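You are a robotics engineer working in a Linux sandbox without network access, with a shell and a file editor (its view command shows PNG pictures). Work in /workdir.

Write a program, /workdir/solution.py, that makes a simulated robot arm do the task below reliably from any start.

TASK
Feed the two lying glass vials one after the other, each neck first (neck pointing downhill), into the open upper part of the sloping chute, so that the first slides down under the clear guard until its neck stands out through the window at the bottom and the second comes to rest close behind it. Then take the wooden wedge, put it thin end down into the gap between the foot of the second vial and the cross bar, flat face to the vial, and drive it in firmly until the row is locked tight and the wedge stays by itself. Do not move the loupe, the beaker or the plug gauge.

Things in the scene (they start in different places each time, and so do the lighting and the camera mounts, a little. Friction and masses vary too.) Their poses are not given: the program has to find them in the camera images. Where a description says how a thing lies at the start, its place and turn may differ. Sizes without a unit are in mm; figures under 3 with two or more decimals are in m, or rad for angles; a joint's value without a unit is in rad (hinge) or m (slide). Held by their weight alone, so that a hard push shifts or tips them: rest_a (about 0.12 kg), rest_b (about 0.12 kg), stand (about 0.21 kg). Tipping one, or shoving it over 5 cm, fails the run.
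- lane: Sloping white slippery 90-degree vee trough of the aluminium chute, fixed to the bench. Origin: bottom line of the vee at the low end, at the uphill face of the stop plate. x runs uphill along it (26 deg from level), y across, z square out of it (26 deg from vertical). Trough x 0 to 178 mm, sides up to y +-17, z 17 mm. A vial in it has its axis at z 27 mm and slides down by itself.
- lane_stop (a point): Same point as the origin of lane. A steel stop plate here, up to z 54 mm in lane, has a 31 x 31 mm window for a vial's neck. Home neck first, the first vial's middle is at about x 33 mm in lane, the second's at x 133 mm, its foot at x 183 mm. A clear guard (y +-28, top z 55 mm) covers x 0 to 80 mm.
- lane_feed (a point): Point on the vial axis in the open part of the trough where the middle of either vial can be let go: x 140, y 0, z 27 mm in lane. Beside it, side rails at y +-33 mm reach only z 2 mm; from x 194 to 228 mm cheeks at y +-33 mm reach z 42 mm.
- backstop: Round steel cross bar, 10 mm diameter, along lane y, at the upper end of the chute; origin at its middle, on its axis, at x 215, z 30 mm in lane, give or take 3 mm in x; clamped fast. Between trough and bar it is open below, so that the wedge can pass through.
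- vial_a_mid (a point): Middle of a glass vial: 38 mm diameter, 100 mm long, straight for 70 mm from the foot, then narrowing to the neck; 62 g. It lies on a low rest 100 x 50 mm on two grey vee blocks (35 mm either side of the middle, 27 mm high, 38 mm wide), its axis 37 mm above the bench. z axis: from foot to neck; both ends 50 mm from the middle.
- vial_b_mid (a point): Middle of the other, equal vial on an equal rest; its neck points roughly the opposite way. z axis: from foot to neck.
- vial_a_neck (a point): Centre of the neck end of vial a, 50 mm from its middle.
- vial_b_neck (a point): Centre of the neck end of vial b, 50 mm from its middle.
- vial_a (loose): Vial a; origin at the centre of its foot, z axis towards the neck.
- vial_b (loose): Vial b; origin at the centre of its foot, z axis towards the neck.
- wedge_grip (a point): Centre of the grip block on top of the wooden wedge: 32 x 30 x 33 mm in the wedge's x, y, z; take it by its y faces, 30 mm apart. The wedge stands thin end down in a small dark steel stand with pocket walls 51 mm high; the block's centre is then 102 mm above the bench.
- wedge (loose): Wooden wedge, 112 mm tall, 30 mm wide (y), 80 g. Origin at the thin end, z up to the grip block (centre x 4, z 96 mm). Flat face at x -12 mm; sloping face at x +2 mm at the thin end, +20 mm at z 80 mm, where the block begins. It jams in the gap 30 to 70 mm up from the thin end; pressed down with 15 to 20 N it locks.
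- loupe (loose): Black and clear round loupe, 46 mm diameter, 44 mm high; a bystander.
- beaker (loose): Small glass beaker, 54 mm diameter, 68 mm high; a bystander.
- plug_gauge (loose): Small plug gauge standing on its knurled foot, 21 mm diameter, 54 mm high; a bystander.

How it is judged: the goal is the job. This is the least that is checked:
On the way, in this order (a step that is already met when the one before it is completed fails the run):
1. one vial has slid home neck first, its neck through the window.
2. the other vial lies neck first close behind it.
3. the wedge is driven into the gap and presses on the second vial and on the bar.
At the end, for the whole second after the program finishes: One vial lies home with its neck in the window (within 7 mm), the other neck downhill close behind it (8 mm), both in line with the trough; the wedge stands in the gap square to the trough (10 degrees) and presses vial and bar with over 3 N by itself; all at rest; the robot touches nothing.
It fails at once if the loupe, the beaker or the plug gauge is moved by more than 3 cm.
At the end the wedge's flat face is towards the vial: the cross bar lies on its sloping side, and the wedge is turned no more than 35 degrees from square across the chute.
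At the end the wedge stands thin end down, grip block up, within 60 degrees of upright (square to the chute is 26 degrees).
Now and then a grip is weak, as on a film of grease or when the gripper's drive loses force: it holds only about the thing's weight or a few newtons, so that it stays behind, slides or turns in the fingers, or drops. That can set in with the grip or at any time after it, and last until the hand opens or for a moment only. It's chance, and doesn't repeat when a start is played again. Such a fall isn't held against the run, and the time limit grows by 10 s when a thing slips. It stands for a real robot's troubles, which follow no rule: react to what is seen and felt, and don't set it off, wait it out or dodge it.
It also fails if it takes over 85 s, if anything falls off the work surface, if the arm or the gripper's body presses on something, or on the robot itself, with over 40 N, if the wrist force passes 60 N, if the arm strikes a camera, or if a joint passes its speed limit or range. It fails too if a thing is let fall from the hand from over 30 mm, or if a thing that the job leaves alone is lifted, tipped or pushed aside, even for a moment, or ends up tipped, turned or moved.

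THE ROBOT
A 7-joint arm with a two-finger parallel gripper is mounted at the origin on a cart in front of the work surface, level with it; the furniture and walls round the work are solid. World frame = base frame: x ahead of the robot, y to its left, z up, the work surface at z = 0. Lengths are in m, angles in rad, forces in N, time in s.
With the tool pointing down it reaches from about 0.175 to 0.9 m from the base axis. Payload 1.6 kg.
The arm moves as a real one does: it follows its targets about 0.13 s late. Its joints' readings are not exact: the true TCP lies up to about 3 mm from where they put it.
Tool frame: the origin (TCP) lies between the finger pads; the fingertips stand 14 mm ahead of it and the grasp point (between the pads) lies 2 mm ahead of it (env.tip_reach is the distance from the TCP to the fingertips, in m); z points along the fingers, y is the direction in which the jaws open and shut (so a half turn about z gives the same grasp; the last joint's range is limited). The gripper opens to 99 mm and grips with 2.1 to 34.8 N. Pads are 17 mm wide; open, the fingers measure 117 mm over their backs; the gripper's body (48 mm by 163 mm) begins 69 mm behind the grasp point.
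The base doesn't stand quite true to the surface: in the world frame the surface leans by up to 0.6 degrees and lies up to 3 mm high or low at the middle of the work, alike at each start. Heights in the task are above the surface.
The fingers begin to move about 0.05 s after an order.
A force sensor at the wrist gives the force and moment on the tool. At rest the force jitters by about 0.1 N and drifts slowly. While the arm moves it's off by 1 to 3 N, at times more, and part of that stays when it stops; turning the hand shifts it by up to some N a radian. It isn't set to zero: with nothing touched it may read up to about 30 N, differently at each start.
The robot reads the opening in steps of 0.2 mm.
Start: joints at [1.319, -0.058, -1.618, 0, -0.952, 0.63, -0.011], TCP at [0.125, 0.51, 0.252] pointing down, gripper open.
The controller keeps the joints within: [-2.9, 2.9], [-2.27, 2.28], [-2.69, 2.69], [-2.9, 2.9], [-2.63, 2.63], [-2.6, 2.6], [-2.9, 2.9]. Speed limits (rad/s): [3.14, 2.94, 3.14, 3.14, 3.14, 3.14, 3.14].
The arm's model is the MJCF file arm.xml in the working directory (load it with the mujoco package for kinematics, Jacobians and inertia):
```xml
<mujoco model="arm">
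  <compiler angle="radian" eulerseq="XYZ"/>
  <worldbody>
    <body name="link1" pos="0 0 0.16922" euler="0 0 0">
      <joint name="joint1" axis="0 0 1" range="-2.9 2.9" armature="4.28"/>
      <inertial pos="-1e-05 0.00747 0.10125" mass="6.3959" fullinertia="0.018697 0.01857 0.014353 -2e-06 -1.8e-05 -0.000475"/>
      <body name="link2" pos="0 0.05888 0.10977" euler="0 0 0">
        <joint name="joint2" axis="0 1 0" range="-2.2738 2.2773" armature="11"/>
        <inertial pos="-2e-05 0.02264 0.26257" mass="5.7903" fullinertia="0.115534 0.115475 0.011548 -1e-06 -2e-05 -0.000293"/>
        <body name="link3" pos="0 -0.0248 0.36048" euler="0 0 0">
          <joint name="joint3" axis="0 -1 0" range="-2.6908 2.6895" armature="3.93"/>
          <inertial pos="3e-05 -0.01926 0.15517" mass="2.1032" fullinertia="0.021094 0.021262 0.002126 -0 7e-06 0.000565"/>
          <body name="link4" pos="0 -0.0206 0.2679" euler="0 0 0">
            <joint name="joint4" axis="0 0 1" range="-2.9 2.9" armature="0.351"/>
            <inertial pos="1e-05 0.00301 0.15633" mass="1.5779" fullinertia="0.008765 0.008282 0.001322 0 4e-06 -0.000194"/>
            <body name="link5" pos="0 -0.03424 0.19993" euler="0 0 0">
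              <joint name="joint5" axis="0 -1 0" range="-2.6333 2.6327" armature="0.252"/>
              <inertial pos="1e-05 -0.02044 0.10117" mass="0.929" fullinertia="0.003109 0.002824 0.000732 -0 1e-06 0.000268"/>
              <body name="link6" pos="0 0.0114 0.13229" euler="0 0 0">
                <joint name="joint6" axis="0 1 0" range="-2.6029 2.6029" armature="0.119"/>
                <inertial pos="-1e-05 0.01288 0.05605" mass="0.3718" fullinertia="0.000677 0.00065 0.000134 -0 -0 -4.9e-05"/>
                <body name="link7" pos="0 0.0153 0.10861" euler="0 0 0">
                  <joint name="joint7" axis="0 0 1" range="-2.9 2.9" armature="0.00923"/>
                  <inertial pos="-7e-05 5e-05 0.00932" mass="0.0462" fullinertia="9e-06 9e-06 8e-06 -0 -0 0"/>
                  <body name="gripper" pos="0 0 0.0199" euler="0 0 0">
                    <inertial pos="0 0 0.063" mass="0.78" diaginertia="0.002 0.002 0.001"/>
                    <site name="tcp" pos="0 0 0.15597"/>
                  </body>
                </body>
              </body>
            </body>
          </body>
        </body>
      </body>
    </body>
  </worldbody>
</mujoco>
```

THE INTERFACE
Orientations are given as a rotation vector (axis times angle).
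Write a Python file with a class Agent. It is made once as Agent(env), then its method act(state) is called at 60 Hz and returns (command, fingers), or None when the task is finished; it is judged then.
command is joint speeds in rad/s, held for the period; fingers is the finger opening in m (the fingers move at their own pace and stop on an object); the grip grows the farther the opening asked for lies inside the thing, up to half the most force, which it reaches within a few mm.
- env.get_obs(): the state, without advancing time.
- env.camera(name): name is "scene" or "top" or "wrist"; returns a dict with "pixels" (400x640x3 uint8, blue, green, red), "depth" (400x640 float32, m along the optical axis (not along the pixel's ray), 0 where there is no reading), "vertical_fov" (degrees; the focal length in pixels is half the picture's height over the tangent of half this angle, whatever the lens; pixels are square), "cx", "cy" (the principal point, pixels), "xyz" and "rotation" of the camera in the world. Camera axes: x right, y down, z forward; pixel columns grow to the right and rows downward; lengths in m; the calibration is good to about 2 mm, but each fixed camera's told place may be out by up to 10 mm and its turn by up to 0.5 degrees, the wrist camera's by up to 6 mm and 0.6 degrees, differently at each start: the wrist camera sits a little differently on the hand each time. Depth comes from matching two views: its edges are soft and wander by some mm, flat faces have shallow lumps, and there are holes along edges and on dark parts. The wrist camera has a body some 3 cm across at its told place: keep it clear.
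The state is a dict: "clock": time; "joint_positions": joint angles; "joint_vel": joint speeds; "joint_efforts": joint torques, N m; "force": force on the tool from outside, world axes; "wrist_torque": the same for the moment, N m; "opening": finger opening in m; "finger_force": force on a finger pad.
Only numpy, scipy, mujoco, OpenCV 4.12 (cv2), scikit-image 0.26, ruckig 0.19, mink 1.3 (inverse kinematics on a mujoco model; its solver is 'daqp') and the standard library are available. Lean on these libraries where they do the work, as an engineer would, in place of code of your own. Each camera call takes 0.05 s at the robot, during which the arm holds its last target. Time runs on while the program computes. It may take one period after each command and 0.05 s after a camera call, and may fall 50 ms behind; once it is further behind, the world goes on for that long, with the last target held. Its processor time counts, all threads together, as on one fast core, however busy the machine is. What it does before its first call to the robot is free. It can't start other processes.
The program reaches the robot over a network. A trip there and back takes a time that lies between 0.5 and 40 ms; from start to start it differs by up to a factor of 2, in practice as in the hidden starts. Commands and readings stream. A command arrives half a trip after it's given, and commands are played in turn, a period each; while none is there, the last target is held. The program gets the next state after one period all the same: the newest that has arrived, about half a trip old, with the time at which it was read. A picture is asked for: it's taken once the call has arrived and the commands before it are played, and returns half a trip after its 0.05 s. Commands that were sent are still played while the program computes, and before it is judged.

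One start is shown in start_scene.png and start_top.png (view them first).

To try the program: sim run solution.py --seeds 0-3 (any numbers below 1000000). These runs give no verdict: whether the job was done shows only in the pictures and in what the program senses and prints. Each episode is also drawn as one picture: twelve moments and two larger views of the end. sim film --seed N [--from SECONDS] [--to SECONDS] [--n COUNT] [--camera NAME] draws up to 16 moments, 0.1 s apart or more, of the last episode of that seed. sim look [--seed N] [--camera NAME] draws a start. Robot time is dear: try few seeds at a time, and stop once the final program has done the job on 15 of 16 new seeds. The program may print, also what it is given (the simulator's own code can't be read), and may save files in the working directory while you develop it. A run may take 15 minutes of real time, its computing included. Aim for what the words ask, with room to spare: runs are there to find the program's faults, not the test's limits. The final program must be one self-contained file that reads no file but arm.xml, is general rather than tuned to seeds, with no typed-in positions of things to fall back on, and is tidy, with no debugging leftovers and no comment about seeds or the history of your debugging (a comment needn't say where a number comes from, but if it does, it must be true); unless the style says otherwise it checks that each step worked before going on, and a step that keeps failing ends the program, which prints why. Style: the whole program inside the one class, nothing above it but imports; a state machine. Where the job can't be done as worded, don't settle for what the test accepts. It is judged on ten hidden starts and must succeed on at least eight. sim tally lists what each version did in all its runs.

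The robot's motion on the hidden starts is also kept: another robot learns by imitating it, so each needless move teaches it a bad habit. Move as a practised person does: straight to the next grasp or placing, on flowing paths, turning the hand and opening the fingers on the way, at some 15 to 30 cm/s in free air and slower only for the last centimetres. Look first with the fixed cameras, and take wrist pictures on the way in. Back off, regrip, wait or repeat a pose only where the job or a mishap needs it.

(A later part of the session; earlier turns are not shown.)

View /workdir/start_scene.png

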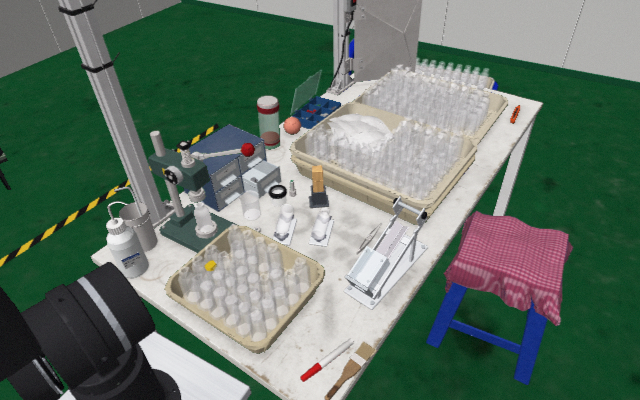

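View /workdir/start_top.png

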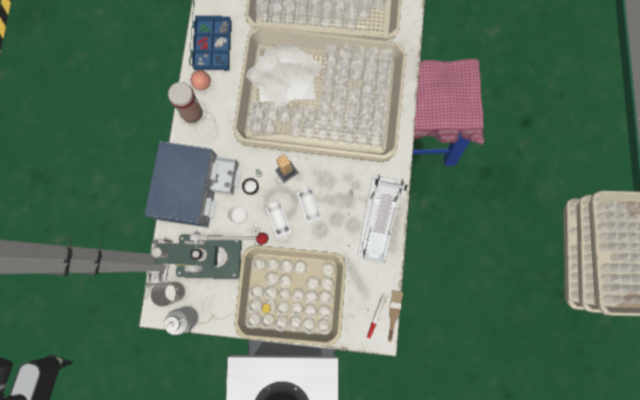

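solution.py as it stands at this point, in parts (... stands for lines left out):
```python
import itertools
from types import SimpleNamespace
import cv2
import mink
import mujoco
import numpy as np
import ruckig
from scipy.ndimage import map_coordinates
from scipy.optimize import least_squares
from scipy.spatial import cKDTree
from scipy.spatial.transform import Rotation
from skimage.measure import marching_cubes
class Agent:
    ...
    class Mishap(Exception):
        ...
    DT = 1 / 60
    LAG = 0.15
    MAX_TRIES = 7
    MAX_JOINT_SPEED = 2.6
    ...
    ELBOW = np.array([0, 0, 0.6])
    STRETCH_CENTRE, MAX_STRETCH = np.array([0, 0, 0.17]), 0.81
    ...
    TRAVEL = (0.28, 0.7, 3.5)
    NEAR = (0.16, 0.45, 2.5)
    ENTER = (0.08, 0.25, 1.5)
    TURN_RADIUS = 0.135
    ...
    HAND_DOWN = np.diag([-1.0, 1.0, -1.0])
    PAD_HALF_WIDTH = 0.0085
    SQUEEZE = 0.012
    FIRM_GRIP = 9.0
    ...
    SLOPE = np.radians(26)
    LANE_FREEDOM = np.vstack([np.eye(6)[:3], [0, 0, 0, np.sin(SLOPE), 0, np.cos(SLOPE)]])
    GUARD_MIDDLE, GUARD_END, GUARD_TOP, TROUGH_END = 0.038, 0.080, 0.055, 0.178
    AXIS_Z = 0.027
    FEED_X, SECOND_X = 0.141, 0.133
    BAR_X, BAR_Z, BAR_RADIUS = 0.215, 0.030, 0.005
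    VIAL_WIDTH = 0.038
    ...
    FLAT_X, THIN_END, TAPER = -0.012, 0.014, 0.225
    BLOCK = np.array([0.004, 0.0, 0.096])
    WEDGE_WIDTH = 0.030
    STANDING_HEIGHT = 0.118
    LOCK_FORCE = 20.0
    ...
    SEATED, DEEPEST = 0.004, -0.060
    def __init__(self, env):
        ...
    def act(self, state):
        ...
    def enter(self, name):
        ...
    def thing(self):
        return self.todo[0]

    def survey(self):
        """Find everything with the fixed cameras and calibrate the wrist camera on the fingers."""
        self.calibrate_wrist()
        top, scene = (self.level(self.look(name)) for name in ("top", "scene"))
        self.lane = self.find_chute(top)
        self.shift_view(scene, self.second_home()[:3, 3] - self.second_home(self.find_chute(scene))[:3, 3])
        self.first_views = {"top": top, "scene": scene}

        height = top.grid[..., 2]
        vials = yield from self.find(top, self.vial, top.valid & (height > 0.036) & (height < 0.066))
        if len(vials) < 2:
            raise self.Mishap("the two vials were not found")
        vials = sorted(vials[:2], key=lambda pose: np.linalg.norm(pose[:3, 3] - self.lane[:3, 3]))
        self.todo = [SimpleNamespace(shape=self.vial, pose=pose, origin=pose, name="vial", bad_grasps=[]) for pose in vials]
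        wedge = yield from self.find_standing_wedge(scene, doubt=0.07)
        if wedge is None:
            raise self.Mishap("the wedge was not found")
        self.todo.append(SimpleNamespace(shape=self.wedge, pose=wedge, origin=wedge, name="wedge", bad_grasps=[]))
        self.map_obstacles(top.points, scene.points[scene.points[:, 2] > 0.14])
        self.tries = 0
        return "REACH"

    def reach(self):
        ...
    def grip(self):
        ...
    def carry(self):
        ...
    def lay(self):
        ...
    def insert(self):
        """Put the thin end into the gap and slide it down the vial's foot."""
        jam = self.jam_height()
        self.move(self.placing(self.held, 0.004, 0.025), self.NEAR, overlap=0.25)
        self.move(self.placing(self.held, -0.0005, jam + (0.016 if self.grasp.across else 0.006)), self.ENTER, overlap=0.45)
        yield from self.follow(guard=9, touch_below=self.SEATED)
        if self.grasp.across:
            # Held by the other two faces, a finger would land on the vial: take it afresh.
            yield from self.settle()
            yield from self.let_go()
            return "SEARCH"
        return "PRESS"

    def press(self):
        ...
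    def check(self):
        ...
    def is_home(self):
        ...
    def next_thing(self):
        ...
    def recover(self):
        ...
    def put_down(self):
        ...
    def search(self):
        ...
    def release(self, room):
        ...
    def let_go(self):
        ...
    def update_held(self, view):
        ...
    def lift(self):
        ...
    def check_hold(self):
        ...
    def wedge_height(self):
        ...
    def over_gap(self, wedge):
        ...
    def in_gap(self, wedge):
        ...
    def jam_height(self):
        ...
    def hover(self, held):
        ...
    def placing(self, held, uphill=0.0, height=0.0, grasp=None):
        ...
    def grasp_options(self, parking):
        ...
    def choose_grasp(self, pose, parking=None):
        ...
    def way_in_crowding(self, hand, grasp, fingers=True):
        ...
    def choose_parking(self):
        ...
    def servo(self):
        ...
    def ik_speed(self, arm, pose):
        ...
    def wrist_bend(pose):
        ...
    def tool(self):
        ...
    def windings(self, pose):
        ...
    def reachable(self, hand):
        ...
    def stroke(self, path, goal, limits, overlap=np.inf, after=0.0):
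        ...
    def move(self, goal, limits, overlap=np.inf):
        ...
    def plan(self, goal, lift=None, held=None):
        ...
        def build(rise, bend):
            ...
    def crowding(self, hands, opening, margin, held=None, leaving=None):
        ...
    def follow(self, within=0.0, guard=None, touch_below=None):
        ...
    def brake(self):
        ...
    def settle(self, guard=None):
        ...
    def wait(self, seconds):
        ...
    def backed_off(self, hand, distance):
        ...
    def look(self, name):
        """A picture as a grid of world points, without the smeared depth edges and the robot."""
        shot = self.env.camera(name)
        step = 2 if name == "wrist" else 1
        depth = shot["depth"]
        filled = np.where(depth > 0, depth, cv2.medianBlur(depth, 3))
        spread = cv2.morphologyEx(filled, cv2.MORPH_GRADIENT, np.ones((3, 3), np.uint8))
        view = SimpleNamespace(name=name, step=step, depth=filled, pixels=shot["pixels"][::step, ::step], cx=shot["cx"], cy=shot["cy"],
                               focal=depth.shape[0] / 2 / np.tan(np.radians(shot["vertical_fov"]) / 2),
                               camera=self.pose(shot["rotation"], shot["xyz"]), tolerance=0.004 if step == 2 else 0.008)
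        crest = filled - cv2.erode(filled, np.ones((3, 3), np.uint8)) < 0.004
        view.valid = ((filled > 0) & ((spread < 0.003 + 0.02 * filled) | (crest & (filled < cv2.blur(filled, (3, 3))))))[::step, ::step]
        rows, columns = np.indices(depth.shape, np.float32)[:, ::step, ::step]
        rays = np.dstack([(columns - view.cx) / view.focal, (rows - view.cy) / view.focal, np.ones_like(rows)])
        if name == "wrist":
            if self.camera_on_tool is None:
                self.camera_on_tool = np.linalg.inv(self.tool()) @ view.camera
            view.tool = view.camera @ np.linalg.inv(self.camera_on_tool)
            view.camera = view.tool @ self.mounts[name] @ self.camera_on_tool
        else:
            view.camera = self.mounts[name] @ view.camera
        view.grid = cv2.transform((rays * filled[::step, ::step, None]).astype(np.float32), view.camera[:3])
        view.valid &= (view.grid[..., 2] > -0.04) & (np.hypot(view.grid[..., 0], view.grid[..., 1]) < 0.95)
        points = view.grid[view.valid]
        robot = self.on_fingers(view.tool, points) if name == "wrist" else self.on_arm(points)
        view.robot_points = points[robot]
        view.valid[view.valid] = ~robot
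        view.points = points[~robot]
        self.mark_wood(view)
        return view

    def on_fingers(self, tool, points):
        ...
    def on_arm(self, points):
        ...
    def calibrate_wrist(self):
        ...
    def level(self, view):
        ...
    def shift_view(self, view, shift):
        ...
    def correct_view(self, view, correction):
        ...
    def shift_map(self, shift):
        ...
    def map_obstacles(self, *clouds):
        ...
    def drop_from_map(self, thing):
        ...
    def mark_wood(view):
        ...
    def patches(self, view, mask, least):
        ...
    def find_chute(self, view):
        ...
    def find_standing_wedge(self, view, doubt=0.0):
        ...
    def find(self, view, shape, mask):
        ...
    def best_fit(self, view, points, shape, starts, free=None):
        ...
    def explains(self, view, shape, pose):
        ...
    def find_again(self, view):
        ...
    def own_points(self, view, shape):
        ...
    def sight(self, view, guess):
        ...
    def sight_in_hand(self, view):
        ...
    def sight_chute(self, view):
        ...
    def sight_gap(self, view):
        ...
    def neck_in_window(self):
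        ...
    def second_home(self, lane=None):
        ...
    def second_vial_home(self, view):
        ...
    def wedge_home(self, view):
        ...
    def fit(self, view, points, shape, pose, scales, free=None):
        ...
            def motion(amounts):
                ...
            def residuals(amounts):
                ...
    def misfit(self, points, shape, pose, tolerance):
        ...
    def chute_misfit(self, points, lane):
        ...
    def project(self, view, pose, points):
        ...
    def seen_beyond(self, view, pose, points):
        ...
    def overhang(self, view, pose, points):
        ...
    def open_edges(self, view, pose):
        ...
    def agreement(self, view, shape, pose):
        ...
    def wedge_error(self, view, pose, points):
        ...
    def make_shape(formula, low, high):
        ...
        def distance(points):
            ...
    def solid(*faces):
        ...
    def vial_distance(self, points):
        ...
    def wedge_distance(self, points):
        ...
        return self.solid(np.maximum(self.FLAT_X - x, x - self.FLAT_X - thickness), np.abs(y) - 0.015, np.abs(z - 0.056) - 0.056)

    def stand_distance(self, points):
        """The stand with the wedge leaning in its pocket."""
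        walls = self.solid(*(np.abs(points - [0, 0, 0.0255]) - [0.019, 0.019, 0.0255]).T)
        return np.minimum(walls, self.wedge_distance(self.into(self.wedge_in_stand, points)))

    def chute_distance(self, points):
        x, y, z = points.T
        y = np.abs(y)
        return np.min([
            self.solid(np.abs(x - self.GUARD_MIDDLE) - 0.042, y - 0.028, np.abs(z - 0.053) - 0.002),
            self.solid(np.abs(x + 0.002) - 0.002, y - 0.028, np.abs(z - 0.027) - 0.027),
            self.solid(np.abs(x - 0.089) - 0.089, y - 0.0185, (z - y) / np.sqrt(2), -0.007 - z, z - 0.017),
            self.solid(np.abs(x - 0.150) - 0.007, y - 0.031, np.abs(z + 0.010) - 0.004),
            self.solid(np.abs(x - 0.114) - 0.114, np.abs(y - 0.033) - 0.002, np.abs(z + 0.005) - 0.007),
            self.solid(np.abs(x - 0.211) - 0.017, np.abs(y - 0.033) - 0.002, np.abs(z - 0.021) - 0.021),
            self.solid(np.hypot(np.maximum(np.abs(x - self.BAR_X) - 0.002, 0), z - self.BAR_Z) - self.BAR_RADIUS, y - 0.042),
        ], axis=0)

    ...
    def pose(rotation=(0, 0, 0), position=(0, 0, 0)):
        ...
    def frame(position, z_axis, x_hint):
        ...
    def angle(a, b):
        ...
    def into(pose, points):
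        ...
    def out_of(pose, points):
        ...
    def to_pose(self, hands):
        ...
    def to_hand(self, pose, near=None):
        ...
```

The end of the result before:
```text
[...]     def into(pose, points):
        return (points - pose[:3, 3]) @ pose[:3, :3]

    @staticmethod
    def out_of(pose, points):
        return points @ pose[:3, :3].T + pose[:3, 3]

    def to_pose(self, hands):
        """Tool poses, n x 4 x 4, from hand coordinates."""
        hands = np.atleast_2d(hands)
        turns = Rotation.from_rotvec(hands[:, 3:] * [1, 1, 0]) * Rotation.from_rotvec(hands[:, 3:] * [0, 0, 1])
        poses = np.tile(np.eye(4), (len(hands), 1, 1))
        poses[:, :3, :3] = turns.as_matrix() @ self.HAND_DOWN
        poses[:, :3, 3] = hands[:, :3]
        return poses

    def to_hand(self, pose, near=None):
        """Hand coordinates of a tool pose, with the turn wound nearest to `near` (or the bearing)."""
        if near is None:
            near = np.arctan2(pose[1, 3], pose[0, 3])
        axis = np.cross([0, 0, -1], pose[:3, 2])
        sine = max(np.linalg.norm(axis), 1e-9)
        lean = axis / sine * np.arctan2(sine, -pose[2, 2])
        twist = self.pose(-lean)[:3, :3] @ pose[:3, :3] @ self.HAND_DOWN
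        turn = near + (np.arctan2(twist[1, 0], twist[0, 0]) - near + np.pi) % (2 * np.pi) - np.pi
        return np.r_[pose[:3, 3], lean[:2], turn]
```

```bash
cd /workdir && awk 'length>125{print FILENAME": "FNR": "length}' solution.py | wc -l; awk 'length>125{print FNR": "$0}' solution.py; grep -n "dbg\|print(\|seed" solution.py; python - <<'E'
import re,ast
s=open('solution.py').read()
t=ast.parse(s)
c=[n for n in t.body if isinstance(n,ast.ClassDef)][0]
names=set()
for n in c.body:
    if isinstance(n,ast.FunctionDef): names.add(n.name)
    if isinstance(n,ast.Assign):
        for x in ast.walk(n.targets[0]):
            if isinstance(x,ast.Name): names.add(x.id)
for a in ast.walk(t):
    if isinstance(a,ast.Attribute) and isinstance(a.ctx,ast.Store): names.add(a.attr)
for n in sorted(names):
    k=len(re.findall(r'\b'+n+r'\b',s))
    if k<2: print('unused',n)
E
python -m pyflakes solution.py 2>&1 | head; cat dev/ed.py
```

```text
17
205:             path, then = self.stroke(self.path, self.path[-1] + np.r_[self.lift() + [0, 0, 0.05], 0, 0, 0], self.NEAR), "PUT_DOWN"
305:             seated = self.thing.shape is self.wedge and self.wedge_height() < self.SEATED and self.over_gap(self.tool() @ self.held)
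467:         for number, ((tool, width, cost), room) in enumerate(itertools.product(self.grasp_options(parking is not None), (0.024, 0.011))):
472:                                                across=not is_vial and width != self.WEDGE_WIDTH, standoff=0.07 if is_vial else 0.055))
488:                              if self.way_in_crowding(end, grasp, fingers=parking is not None) < 0.008 and self.reachable(end)]
511:         for turn, dx, dy in itertools.product((-0.6, -0.4, 0, 0.5), (0, 0.025, -0.025, 0.05), np.arange(0.06, -0.061, -0.015)):
568:         self.probe.update(np.array([bearing, 0.2, -1.5, 0, -1.3, self.wrist_bend(pose), np.clip(bearing - hand[5], -2.8, 2.8)]))
646:         balls += [(0, s * (opening / 2 + 0.004), z, r) for s in (-1, 1) for z, r in ((0.008, 0.007), (-0.01, 0.008), (-0.04, 0.012))]
717:         view = SimpleNamespace(name=name, step=step, depth=filled, pixels=shot["pixels"][::step, ::step], cx=shot["cx"], cy=shot["cy"],
721:         view.valid = ((filled > 0) & ((spread < 0.003 + 0.02 * filled) | (crest & (filled < cv2.blur(filled, (3, 3))))))[::step, ::step]
819:         parts = [self.clutter, self.clutter[self.clutter[:, 2] > 0.2] - [0, 0, 0.02], self.out_of(self.lane, self.chute.surface)]
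861:             fits = [self.fit(view, points, self.chute, pose, (0.004, 0.003, 0.002), self.LANE_FREEDOM) for pose in starts[:2]]
887:                 misfit = self.misfit(cloud, self.stand, stand, 0.6 * view.tolerance) - doubt * stand[:3, 0] @ self.lane[:3, 0]
905:             starts = [self.frame(centre, sign * axes[0], (0.01, 0, 1)) @ self.pose((0, 0, spin)) @ self.pose(position=-shape.centre)
939:                 if pose is not None and np.linalg.norm(self.into(place, self.out_of(pose, thing.shape.centre)) - thing.shape.centre) < 0.03:
992:             starts = [pose] + [view.tool @ self.pose((0, swing, 0)) @ self.held for swing in np.radians([25, -25, 55, -55, 85, -85])]
1182:         return self.solid(np.maximum(self.FLAT_X - x, x - self.FLAT_X - thickness), np.abs(y) - 0.015, np.abs(z - 0.056) - 0.056)
126:                print(f"{state['clock']:.1f} s, {self.state}: {mishap}")
130:                    print(f"Giving up: {self.tries} tries at this step failed, the last because {mishap}.")
unused __init__
unused act
unused gain
unused max_acceleration
unused max_jerk
unused max_velocity
unused target_position
s=open('/workdir/solution.py').read()
def rep(a,b):
    global s
    assert a in s,a
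    s=s.replace(a,b)
def sub(a,b,new):
    global s
    i=s.index(a);j=s.index(b,i);s=s[:i]+new+s[j:]
def save(): open('/workdir/solution.py','w').write(s)
```

```bash
cd /workdir && cp solution.py dev/pre_tidy.py && awk 'length>120{print FNR": "$0}' solution.py
```

```text
155:         self.todo = [SimpleNamespace(shape=self.vial, pose=pose, origin=pose, name="vial", bad_grasps=[]) for pose in vials]
205:             path, then = self.stroke(self.path, self.path[-1] + np.r_[self.lift() + [0, 0, 0.05], 0, 0, 0], self.NEAR), "PUT_DOWN"
250:         self.move(self.placing(self.held, -0.0005, jam + (0.016 if self.grasp.across else 0.006)), self.ENTER, overlap=0.45)
305:             seated = self.thing.shape is self.wedge and self.wedge_height() < self.SEATED and self.over_gap(self.tool() @ self.held)
354:             lookout = thing.origin[:3, 3] + (0.25 + 0.6 * attempt) / 1.5 * (self.second_home()[:3, 3] - thing.origin[:3, 3])
467:         for number, ((tool, width, cost), room) in enumerate(itertools.product(self.grasp_options(parking is not None), (0.024, 0.011))):
471:                 options.append(SimpleNamespace(number=number, tool=tool, width=width, room=room, cost=cost, parking=parking,
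472:                                                across=not is_vial and width != self.WEDGE_WIDTH, standoff=0.07 if is_vial else 0.055))
488:                              if self.way_in_crowding(end, grasp, fingers=parking is not None) < 0.008 and self.reachable(end)]
511:         for turn, dx, dy in itertools.product((-0.6, -0.4, 0, 0.5), (0, 0.025, -0.025, 0.05), np.arange(0.06, -0.061, -0.015)):
568:         self.probe.update(np.array([bearing, 0.2, -1.5, 0, -1.3, self.wrist_bend(pose), np.clip(bearing - hand[5], -2.8, 2.8)]))
610:         bends = itertools.product((0.5, 0.72, 1.0, 0.15), (0, 0.06, -0.06, 0.12, -0.12, 0.18, -0.18), (0, 0.04, 0.09, 0.16))
646:         balls += [(0, s * (opening / 2 + 0.004), z, r) for s in (-1, 1) for z, r in ((0.008, 0.007), (-0.01, 0.008), (-0.04, 0.012))]
658:         wrist += [(joint5 + joint6) / 2 - 0.025 * left] + [joint5 - d * forearm + 0.015 * left for d in (0.07, 0.14, 0.21)]
717:         view = SimpleNamespace(name=name, step=step, depth=filled, pixels=shot["pixels"][::step, ::step], cx=shot["cx"], cy=shot["cy"],
721:         view.valid = ((filled > 0) & ((spread < 0.003 + 0.02 * filled) | (crest & (filled < cv2.blur(filled, (3, 3))))))[::step, ::step]
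744:         return (z < -0.055) & (np.abs(x) < 0.035) | (np.abs(x) < 0.022) & (beyond > -0.007) & (beyond < 0.022) & (z < 0.02)
819:         parts = [self.clutter, self.clutter[self.clutter[:, 2] > 0.2] - [0, 0, 0.02], self.out_of(self.lane, self.chute.surface)]
857:             starts = [self.pose((0, 0, np.arctan2(uphill[1], uphill[0]) + turn), centre) @ self.pose((0, -self.SLOPE, 0))
861:             fits = [self.fit(view, points, self.chute, pose, (0.004, 0.003, 0.002), self.LANE_FREEDOM) for pose in starts[:2]]
883:             cloud = view.points[(np.linalg.norm((view.points - block)[:, :2], axis=1) < 0.04) & (view.points[:, 2] > 0.012)]
887:                 misfit = self.misfit(cloud, self.stand, stand, 0.6 * view.tolerance) - doubt * stand[:3, 0] @ self.lane[:3, 0]
905:             starts = [self.frame(centre, sign * axes[0], (0.01, 0, 1)) @ self.pose((0, 0, spin)) @ self.pose(position=-shape.centre)
936:                 places.insert(0, self.lane @ self.pose(position=(self.foot_x - self.FLAT_X, 0, self.jam_height() + 0.01)))
939:                 if pose is not None and np.linalg.norm(self.into(place, self.out_of(pose, thing.shape.centre)) - thing.shape.centre) < 0.03:
992:             starts = [pose] + [view.tool @ self.pose((0, swing, 0)) @ self.held for swing in np.radians([25, -25, 55, -55, 85, -85])]
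1044:         return (self.lane if lane is None else lane) @ self.frame((self.SECOND_X, 0, self.AXIS_Z), (-1, 0, 0), (0, 0, 1))
1131:         return edges[(self.overhang(view, pose, edges) == 0) | (self.seen_beyond(view, pose, edges) > view.tolerance / 2)]
1182:         return self.solid(np.maximum(self.FLAT_X - x, x - self.FLAT_X - thickness), np.abs(y) - 0.015, np.abs(z - 0.056) - 0.056)
1199:             self.solid(np.hypot(np.maximum(np.abs(x - self.BAR_X) - 0.002, 0), z - self.BAR_Z) - self.BAR_RADIUS, y - 0.042),
```

```bash
cd /workdir/dev && cat > e18.py <<'E'
from ed import *
rep('''        self.todo = [SimpleNamespace(shape=self.vial, pose=pose, origin=pose, name="vial", bad_grasps=[]) for pose in vials]
''','''        self.todo = [self.make_thing("vial", self.vial, pose) for pose in vials]
''')
rep('''SimpleNamespace(shape=self.wedge, pose=wedge, origin=wedge, name="wedge", bad_grasps=[]))''','''self.make_thing("wedge", self.wedge, wedge))''')
rep('''        return self.todo[0]

''','''        return self.todo[0]

    @staticmethod
    def make_thing(name, shape, pose):
        return SimpleNamespace(name=name, shape=shape, pose=pose, origin=pose, bad_grasps=[])

''')
rep('''            path, then = self.stroke(self.path, self.path[-1] + np.r_[self.lift() + [0, 0, 0.05], 0, 0, 0], self.NEAR), "PUT_DOWN"
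''','''            raised = self.path[-1] + np.r_[self.lift() + [0, 0, 0.05], 0, 0, 0]
            path, then = self.stroke(self.path, raised, self.NEAR), "PUT_DOWN"
''')
rep('''        jam = self.jam_height()
''','''        height = self.jam_height() + (0.016 if self.grasp.across else 0.006)
''')
rep('''-0.0005, jam + (0.016 if self.grasp.across else 0.006))''','''-0.0005, height)''')
rep('''            seated = self.thing.shape is self.wedge and self.wedge_height() < self.SEATED and self.over_gap(self.tool() @ self.held)
''','''            seated = (self.thing.shape is self.wedge and self.wedge_height() < self.SEATED
                      and self.over_gap(self.tool() @ self.held))
''')
rep('''            lookout = thing.origin[:3, 3] + (0.25 + 0.6 * attempt) / 1.5 * (self.second_home()[:3, 3] - thing.origin[:3, 3])
''','''            way = self.second_home()[:3, 3] - thing.origin[:3, 3]
            lookout = thing.origin[:3, 3] + (0.17 + 0.4 * attempt) * way
''')
rep('''        for number, ((tool, width, cost), room) in enumerate(itertools.product(self.grasp_options(parking is not None), (0.024, 0.011))):
''','''        candidates = itertools.product(self.grasp_options(parking is not None), (0.024, 0.011))
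        for number, ((tool, width, cost), room) in enumerate(candidates):
''')
rep('''                options.append(SimpleNamespace(number=number, tool=tool, width=width, room=room, cost=cost, parking=parking,
                                               across=not is_vial and width != self.WEDGE_WIDTH, standoff=0.07 if is_vial else 0.055))
''','''                options.append(SimpleNamespace(
                    number=number, tool=tool, width=width, room=room, cost=cost, parking=parking,
                    across=not is_vial and width != self.WEDGE_WIDTH, standoff=0.07 if is_vial else 0.055))
''')
rep('''                             if self.way_in_crowding(end, grasp, fingers=parking is not None) < 0.008 and self.reachable(end)]
''','''                             if self.way_in_crowding(end, grasp, fingers=parking is not None) < 0.008
                             and self.reachable(end)]
''')
rep('''        for turn, dx, dy in itertools.product((-0.6, -0.4, 0, 0.5), (0, 0.025, -0.025, 0.05), np.arange(0.06, -0.061, -0.015)):
''','''        spots = itertools.product((-0.6, -0.4, 0, 0.5), (0, 0.025, -0.025, 0.05), np.arange(0.06, -0.061, -0.015))
        for turn, dx, dy in spots:
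''')
rep('''        self.probe.update(np.array([bearing, 0.2, -1.5, 0, -1.3, self.wrist_bend(pose), np.clip(bearing - hand[5], -2.8, 2.8)]))
''','''        last_joint = np.clip(bearing - hand[5], -2.8, 2.8)
        self.probe.update(np.array([bearing, 0.2, -1.5, 0, -1.3, self.wrist_bend(pose), last_joint]))
''')
rep('''        bends = itertools.product((0.5, 0.72, 1.0, 0.15), (0, 0.06, -0.06, 0.12, -0.12, 0.18, -0.18), (0, 0.04, 0.09, 0.16))
''','''        # A bend is a via point: share of the way, offset to the side, offset upwards.
        bends = itertools.product((0.5, 0.72, 1.0, 0.15), (0, 0.06, -0.06, 0.12, -0.12, 0.18, -0.18),
                                  (0, 0.04, 0.09, 0.16))
''')
rep('''        balls += [(0, s * (opening / 2 + 0.004), z, r) for s in (-1, 1) for z, r in ((0.008, 0.007), (-0.01, 0.008), (-0.04, 0.012))]
''','''        balls += [(0, side * (opening / 2 + 0.004), z, radius)
                  for side in (-1, 1) for z, radius in ((0.008, 0.007), (-0.01, 0.008), (-0.04, 0.012))]
''')
rep('''        wrist += [(joint5 + joint6) / 2 - 0.025 * left] + [joint5''','''        wrist += [(joint5 + joint6) / 2 - 0.025 * left]
        wrist += [joint5''')
sub('''        view = SimpleNamespace(name=name, step''','''        rows, columns = np.indices''','''        view = SimpleNamespace(
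            name=name, step=step, depth=filled, pixels=shot["pixels"][::step, ::step], cx=shot["cx"], cy=shot["cy"],
            focal=depth.shape[0] / 2 / np.tan(np.radians(shot["vertical_fov"]) / 2),
            camera=self.pose(shot["rotation"], shot["xyz"]), tolerance=0.004 if name == "wrist" else 0.008)
        crest = (filled - cv2.erode(filled, np.ones((3, 3), np.uint8)) < 0.004) & (filled < cv2.blur(filled, (3, 3)))
        view.valid = ((filled > 0) & ((spread < 0.003 + 0.02 * filled) | crest))[::step, ::step]
''')
rep('''        return (z < -0.055) & (np.abs(x) < 0.035) | (np.abs(x) < 0.022) & (beyond > -0.007) & (beyond < 0.022) & (z < 0.02)
''','''        body = (z < -0.055) & (np.abs(x) < 0.035)
        return body | (np.abs(x) < 0.022) & (beyond > -0.007) & (beyond < 0.022) & (z < 0.02)
''')
rep('''        parts = [self.clutter, self.clutter[self.clutter[:, 2] > 0.2] - [0, 0, 0.02], self.out_of(self.lane, self.chute.surface)]
''','''        tall = self.clutter[self.clutter[:, 2] > 0.2]
        parts = [self.clutter, tall - [0, 0, 0.02], self.out_of(self.lane, self.chute.surface)]
''')
rep('''            starts = [self.pose((0, 0, np.arctan2(uphill[1], uphill[0]) + turn), centre) @ self.pose((0, -self.SLOPE, 0))
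''','''            heading = np.arctan2(uphill[1], uphill[0])
            starts = [self.pose((0, 0, heading + turn), centre) @ self.pose((0, -self.SLOPE, 0))
''')
rep('''(0.004, 0.003, 0.002), self.LANE_FREEDOM) for pose in starts[:2]]''','''(0.004, 0.003, 0.002), self.LANE_FREEDOM)
                    for pose in starts[:2]]''')
rep('''            cloud = view.points[(np.linalg.norm((view.points - block)[:, :2], axis=1) < 0.04) & (view.points[:, 2] > 0.012)]
''','''            around = np.linalg.norm((view.points - block)[:, :2], axis=1) < 0.04
            cloud = view.points[around & (view.points[:, 2] > 0.012)]
''')
rep('''                misfit = self.misfit(cloud, self.stand, stand, 0.6 * view.tolerance) - doubt * stand[:3, 0] @ self.lane[:3, 0]
''','''                misfit = self.misfit(cloud, self.stand, stand, 0.6 * view.tolerance)
                misfit -= doubt * stand[:3, 0] @ self.lane[:3, 0]
''')
rep('''            starts = [self.frame(centre, sign * axes[0], (0.01, 0, 1)) @ self.pose((0, 0, spin)) @ self.pose(position=-shape.centre)
''','''            starts = [self.frame(centre, sign * axes[0], (0.01, 0, 1)) @ self.pose((0, 0, spin))
                      @ self.pose(position=-shape.centre)
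''')
rep('''                places.insert(0, self.lane @ self.pose(position=(self.foot_x - self.FLAT_X, 0, self.jam_height() + 0.01)))
''','''                gap = self.pose(position=(self.foot_x - self.FLAT_X, 0, self.jam_height() + 0.01))
                places.insert(0, self.lane @ gap)
''')
rep('''                if pose is not None and np.linalg.norm(self.into(place, self.out_of(pose, thing.shape.centre)) - thing.shape.centre) < 0.03:
''','''                expected = self.out_of(place, thing.shape.centre)
                if pose is not None and np.linalg.norm(self.out_of(pose, thing.shape.centre) - expected) < 0.03:
''')
rep('''            starts = [pose] + [view.tool @ self.pose((0, swing, 0)) @ self.held for swing in np.radians([25, -25, 55, -55, 85, -85])]
''','''            swings = np.radians([25, -25, 55, -55, 85, -85])
            starts = [pose] + [view.tool @ self.pose((0, swing, 0)) @ self.held for swing in swings]
''')
rep('''        return (self.lane if lane is None else lane) @ self.frame((self.SECOND_X''','''        lane = self.lane if lane is None else lane
        return lane @ self.frame((self.SECOND_X''')
rep('''        return edges[(self.overhang(view, pose, edges) == 0) | (self.seen_beyond(view, pose, edges) > view.tolerance / 2)]
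''','''        on_wood = self.overhang(view, pose, edges) == 0
        return edges[on_wood | (self.seen_beyond(view, pose, edges) > view.tolerance / 2)]
''')
rep('''        return self.solid(np.maximum(self.FLAT_X - x, x - self.FLAT_X - thickness), np.abs(y) - 0.015, np.abs(z - 0.056) - 0.056)
''','''        faces = np.maximum(self.FLAT_X - x, x - self.FLAT_X - thickness)
        return self.solid(faces, np.abs(y) - 0.015, np.abs(z - 0.056) - 0.056)
''')
rep('''        y = np.abs(y)
        return np.min([
''','''        y = np.abs(y)
        bar = np.hypot(np.maximum(np.abs(x - self.BAR_X) - 0.002, 0), z - self.BAR_Z) - self.BAR_RADIUS
        return np.min([
''')
rep('''self.solid(np.hypot(np.maximum(np.abs(x - self.BAR_X) - 0.002, 0), z - self.BAR_Z) - self.BAR_RADIUS, y - 0.042)''','''self.solid(bar, y - 0.042)''')
rep('''    def chute_distance(self, points):
''','''    def chute_distance(self, points):
        """Guard, stop plate, trough, the trough's cross piece, side rails, cheeks and bar."""
''')
save()
E
python e18.py && cd .. && awk 'length>120{print FNR": "$0}' solution.py; python dev/off.py 2>&1 | tail -40; sim tally | tail -20
```

```text
    vial [ 0.5417 -0.0267  0.0342] (np.float64(20.4), np.float64(-7.9)) (np.float64(20.3), np.float64(82.1)) [np.float64(0.61), np.float64(0.5)]
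    wedge [ 0.6828 -0.0865  0.0045] (np.float64(0.8), np.float64(87.0)) (np.float64(0.8), np.float64(-3.0)) [np.float64(-0.17), np.float64(0.47)]
       [ 0.531  -0.1408  0.0396  0.0266 -0.0918  0.2727] -0.13 0.0 T 0.11 2 0.31 9 0.06 1 dur 218 99 crowd 0.0002 0.0044 0
       [ 0.5377 -0.0282  0.0404 -0.048   0.1297 -2.7854] -0.13 0.0 T 0.11 2 0.01 0 0.1 2 dur 129 151 crowd 0.0 0.0053 0
       [ 0.6921 -0.0863  0.1052 -0.0007  0.0524  0.0142] -0.13 0.0 T 0.06 1 0.02 0 0.09 2 dur 106 135 crowd 0.0048 0.0008 0
3 t 1.35 SURVEY [-0.0039  0.0012 -0.0015] lane [ 0.4027 -0.2725  0.0297] (np.float64(-16.7), np.float64(26.0)) 0.11 0.11 12488
    vial [ 0.564  -0.1161  0.0334] (np.float64(-4.3), np.float64(-2.9)) (np.float64(-5.0), np.float64(87.1)) [np.float64(0.69), np.float64(0.89)]
    vial [0.5704 0.0142 0.0344] (np.float64(-165.4), np.float64(-3.2)) (np.float64(-163.7), np.float64(86.8)) [np.float64(0.55), np.float64(0.59)]
    wedge [ 0.6788 -0.0494  0.0056] (np.float64(12.9), np.float64(87.0)) (np.float64(12.9), np.float64(-3.0)) [np.float64(-0.28), np.float64(0.65)]
       [ 0.5593 -0.1158  0.0392  0.0045  0.0512 -0.0751] -3.43 0.0 T 0.06 1 0.34 14 0.07 1 dur 225 157 crowd 0.0007 0.005 2
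       [ 0.5749  0.0154  0.0401  0.0158 -0.0539  0.2548] -0.29 0.0 T 0.1 1 0.01 0 0.07 1 dur 145 129 crowd 0.0 0.0045 0
       [ 0.6879 -0.0474  0.1063 -0.0117  0.051   0.2251] -0.29 0.0 T 0.07 1 0.02 0 0.06 1 dur 109 138 crowd 0.0005 0.0039 0
4 t 1.36 SURVEY [ 0.0016  0.0005 -0.0044] lane [ 0.4121 -0.2479  0.0291] (np.float64(-17.1), np.float64(26.0)) 0.15 0.1 12815
    vial [ 0.543  -0.0826  0.035 ] (np.float64(-153.9), np.float64(-3.3)) (np.float64(-151.4), np.float64(86.7)) [np.float64(0.74), np.float64(0.66)]
    vial [0.5404 0.0121 0.0347] (np.float64(17.1), np.float64(-1.8)) (np.float64(15.3), np.float64(88.2)) [np.float64(0.64), np.float64(0.29)]
    wedge [ 0.6762 -0.0929  0.0063] (np.float64(-2.2), np.float64(87.0)) (np.float64(-2.2), np.float64(-3.0)) [np.float64(0.06), np.float64(0.4)]
       [ 0.5472 -0.0806  0.0408  0.0276 -0.0505  0.4553] -0.3 0.0 T 0.06 2 0.6 22 0.06 1 dur 229 108 crowd 0.0095 0.0051 0
       [ 0.5358  0.0107  0.0404 -0.0085  0.031   0.2981] -3.44 0.0 T 0.11 1 0.01 0 0.06 1 dur 101 167 crowd 0.0 0.0045 2
       [ 0.6855 -0.0933  0.107   0.002   0.0523 -0.0381] -0.3 0.0 T 0.08 1 0.02 0 0.06 1 dur 137 126 crowd 0.0016 0.004 0
5 t 2.16 SURVEY [ 0.0047  0.0018 -0.0019] lane [ 0.4534 -0.2539  0.0299] (np.float64(-12.1), np.float64(26.0)) 0.19 0.09 12605
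    vial [ 0.5511 -0.1114  0.0345] (np.float64(177.8), np.float64(-0.3)) (np.float64(160.2), np.float64(89.6)) [np.float64(0.67), np.float64(0.73)]
    vial [ 0.5449 -0.0169  0.0334] (np.float64(-12.8), np.float64(-3.3)) (np.float64(-10.2), np.float64(86.7)) [np.float64(0.81), np.float64(0.68)]
    wedge [ 0.6772 -0.092   0.006 ] (np.float64(-5.8), np.float64(87.0)) (np.float64(-5.8), np.float64(-3.0)) [np.float64(-0.04), np.float64(0.49)]
       [ 0.556  -0.1116  0.04   -0.0021 -0.0059 -0.0378] -0.21 0.0 T 0.12 1 0.58 14 0.06 1 dur 223 101 crowd 0.0 0.0033 0
       [ 0.5403 -0.0159  0.0392  0.0101  0.0566 -0.2234] -3.35 0.0 T 0.16 1 0.01 0 0.05 0 dur 94 149 crowd 0.0 0.0057 2
       [ 0.6864 -0.0929  0.1067  0.0053  0.0521 -0.1007] -0.21 0.0 T 0.09 1 0.03 0 0.07 1 dur 133 122 crowd 0.0004 0.0019 0
6 t 2.1 SURVEY [0.0005 0.0023 0.0042] lane [ 0.4305 -0.258   0.0312] (np.float64(-10.9), np.float64(26.0)) 0.14 0.05 12784
    vial [ 0.5555 -0.1378  0.0341] (np.float64(15.5), np.float64(-5.5)) (np.float64(15.9), np.float64(84.5)) [np.float64(0.78), np.float64(0.6)]
    vial [ 0.5339 -0.0116  0.0326] (np.float64(146.5), np.float64(-5.0)) (np.float64(140.7), np.float64(85.0)) [np.float64(0.77), np.float64(0.54)]
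    wedge [ 0.6668 -0.0642  0.0071] (np.float64(-7.8), np.float64(87.0)) (np.float64(-7.8), np.float64(-3.0)) [np.float64(-0.42), np.float64(0.45)]
       [ 0.5512 -0.1389  0.04   -0.0264  0.0928 -2.8716] -0.19 0.0 T 0.1 2 0.36 9 0.02 0 dur 221 142 crowd 0.0006 0.0049 0
       [ 0.5366 -0.0156  0.0382  0.2374 -0.2583 -0.5703] -0.19 0.0 T 0.16 7 0.01 0 0.03 1 dur 92 119 crowd 0.0 0.0037 40
       [ 0.676  -0.0654  0.1077  0.0071  0.0519 -0.1356] -0.19 0.0 T 0.07 1 0.02 0 0.07 1 dur 99 128 crowd 0.0 0.0035 0
7 t 1.22 SURVEY [ 0.0004 -0.0014  0.0012] lane [ 0.4402 -0.2539  0.0292] (np.float64(-12.3), np.float64(26.0)) 0.2 0.1 12496
    vial [ 0.5577 -0.126   0.0344] (np.float64(20.7), np.float64(-4.7)) (np.float64(18.7), np.float64(85.3)) [np.float64(0.73), np.float64(0.78)]
    vial [ 0.5672 -0.0067  0.0339] (np.float64(-163.3), np.float64(-3.3)) (np.float64(-162.2), np.float64(86.7)) [np.float64(0.55), np.float64(0.65)]
    wedge [ 0.6742 -0.1229  0.0034] (np.float64(-4.9), np.float64(87.0)) (np.float64(-4.9), np.float64(-3.0)) [np.float64(0.38), np.float64(0.25)]
       [ 0.5535 -0.1276  0.0403 -0.0261  0.0771 -2.78  ] -0.21 0.0 T 0.07 2 0.19 9 0.02 0 dur 219 139 crowd 0.0 0.0037 0
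       [ 0.5717 -0.0054  0.0396  0.0176 -0.0548  0.2915] -0.21 0.0 T 0.07 2 0.01 0 0.02 1 dur 97 121 crowd 0.0 0.0055 0
       [ 0.6834 -0.1236  0.1041  0.0045  0.0522 -0.0853] -0.21 0.0 T 0.04 1 0.01 0 0.03 1 dur 90 118 crowd 0.0003 0.0026 0
versions 1-9: 19 runs
version 10, dev/run.py: 1 runs, on seeds 6; peak wrist force 1 N, highest fall 144 mm, largest shift of a thing to be left alone 1 mm
version 11, dev/run.py: 1 runs, on seeds 7; peak wrist force 2 N, highest fall 116 mm, largest shift of a thing to be left alone 3 mm
version 12, dev/run.py: 1 runs, on seeds 8; peak wrist force 20 N, highest fall 5 mm, largest shift of a thing to be left alone 1 mm
version 13, dev/run.py: 8 runs, on seeds 10-17; peak wrist force 21 N, highest fall 6 mm, largest shift of a thing to be left alone 2 mm
version 14, dev/run.py: 1 runs, on seeds 12; peak wrist force 19 N, highest fall 18 mm, largest shift of a thing to be left alone 1 mm
version 15, dev/run.py: 1 runs, on seeds 6; peak wrist force 21 N, highest fall 5 mm, largest shift of a thing to be left alone 1 mm
version 16, dev/run.py: 1 runs, on seeds 7; peak wrist force 2 N, highest fall 133 mm, largest shift of a thing to be left alone 1 mm
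version 17, dev/run.py: 1 runs, on seeds 7; peak wrist force 2 N, highest fall 132 mm, largest shift of a thing to be left alone 2 mm
version 18, dev/run.py: 1 runs, on seeds 7; peak wrist force 27 N, highest fall 118 mm, largest shift of a thing to be left alone 1 mm
version 19, dev/run.py: 1 runs, on seeds 6; peak wrist force 1 N, highest fall 163 mm, largest shift of a thing to be left alone 1 mm
version 20, dev/run.py: 1 runs, on seeds 7; peak wrist force 20 N, highest fall 140 mm, largest shift of a thing to be left alone 2 mm
version 21, dev/run.py: 1 runs, on seeds 6; peak wrist force 21 N, highest fall 153 mm, largest shift of a thing to be left alone 1 mm
The program as it stands hasn't run.
```

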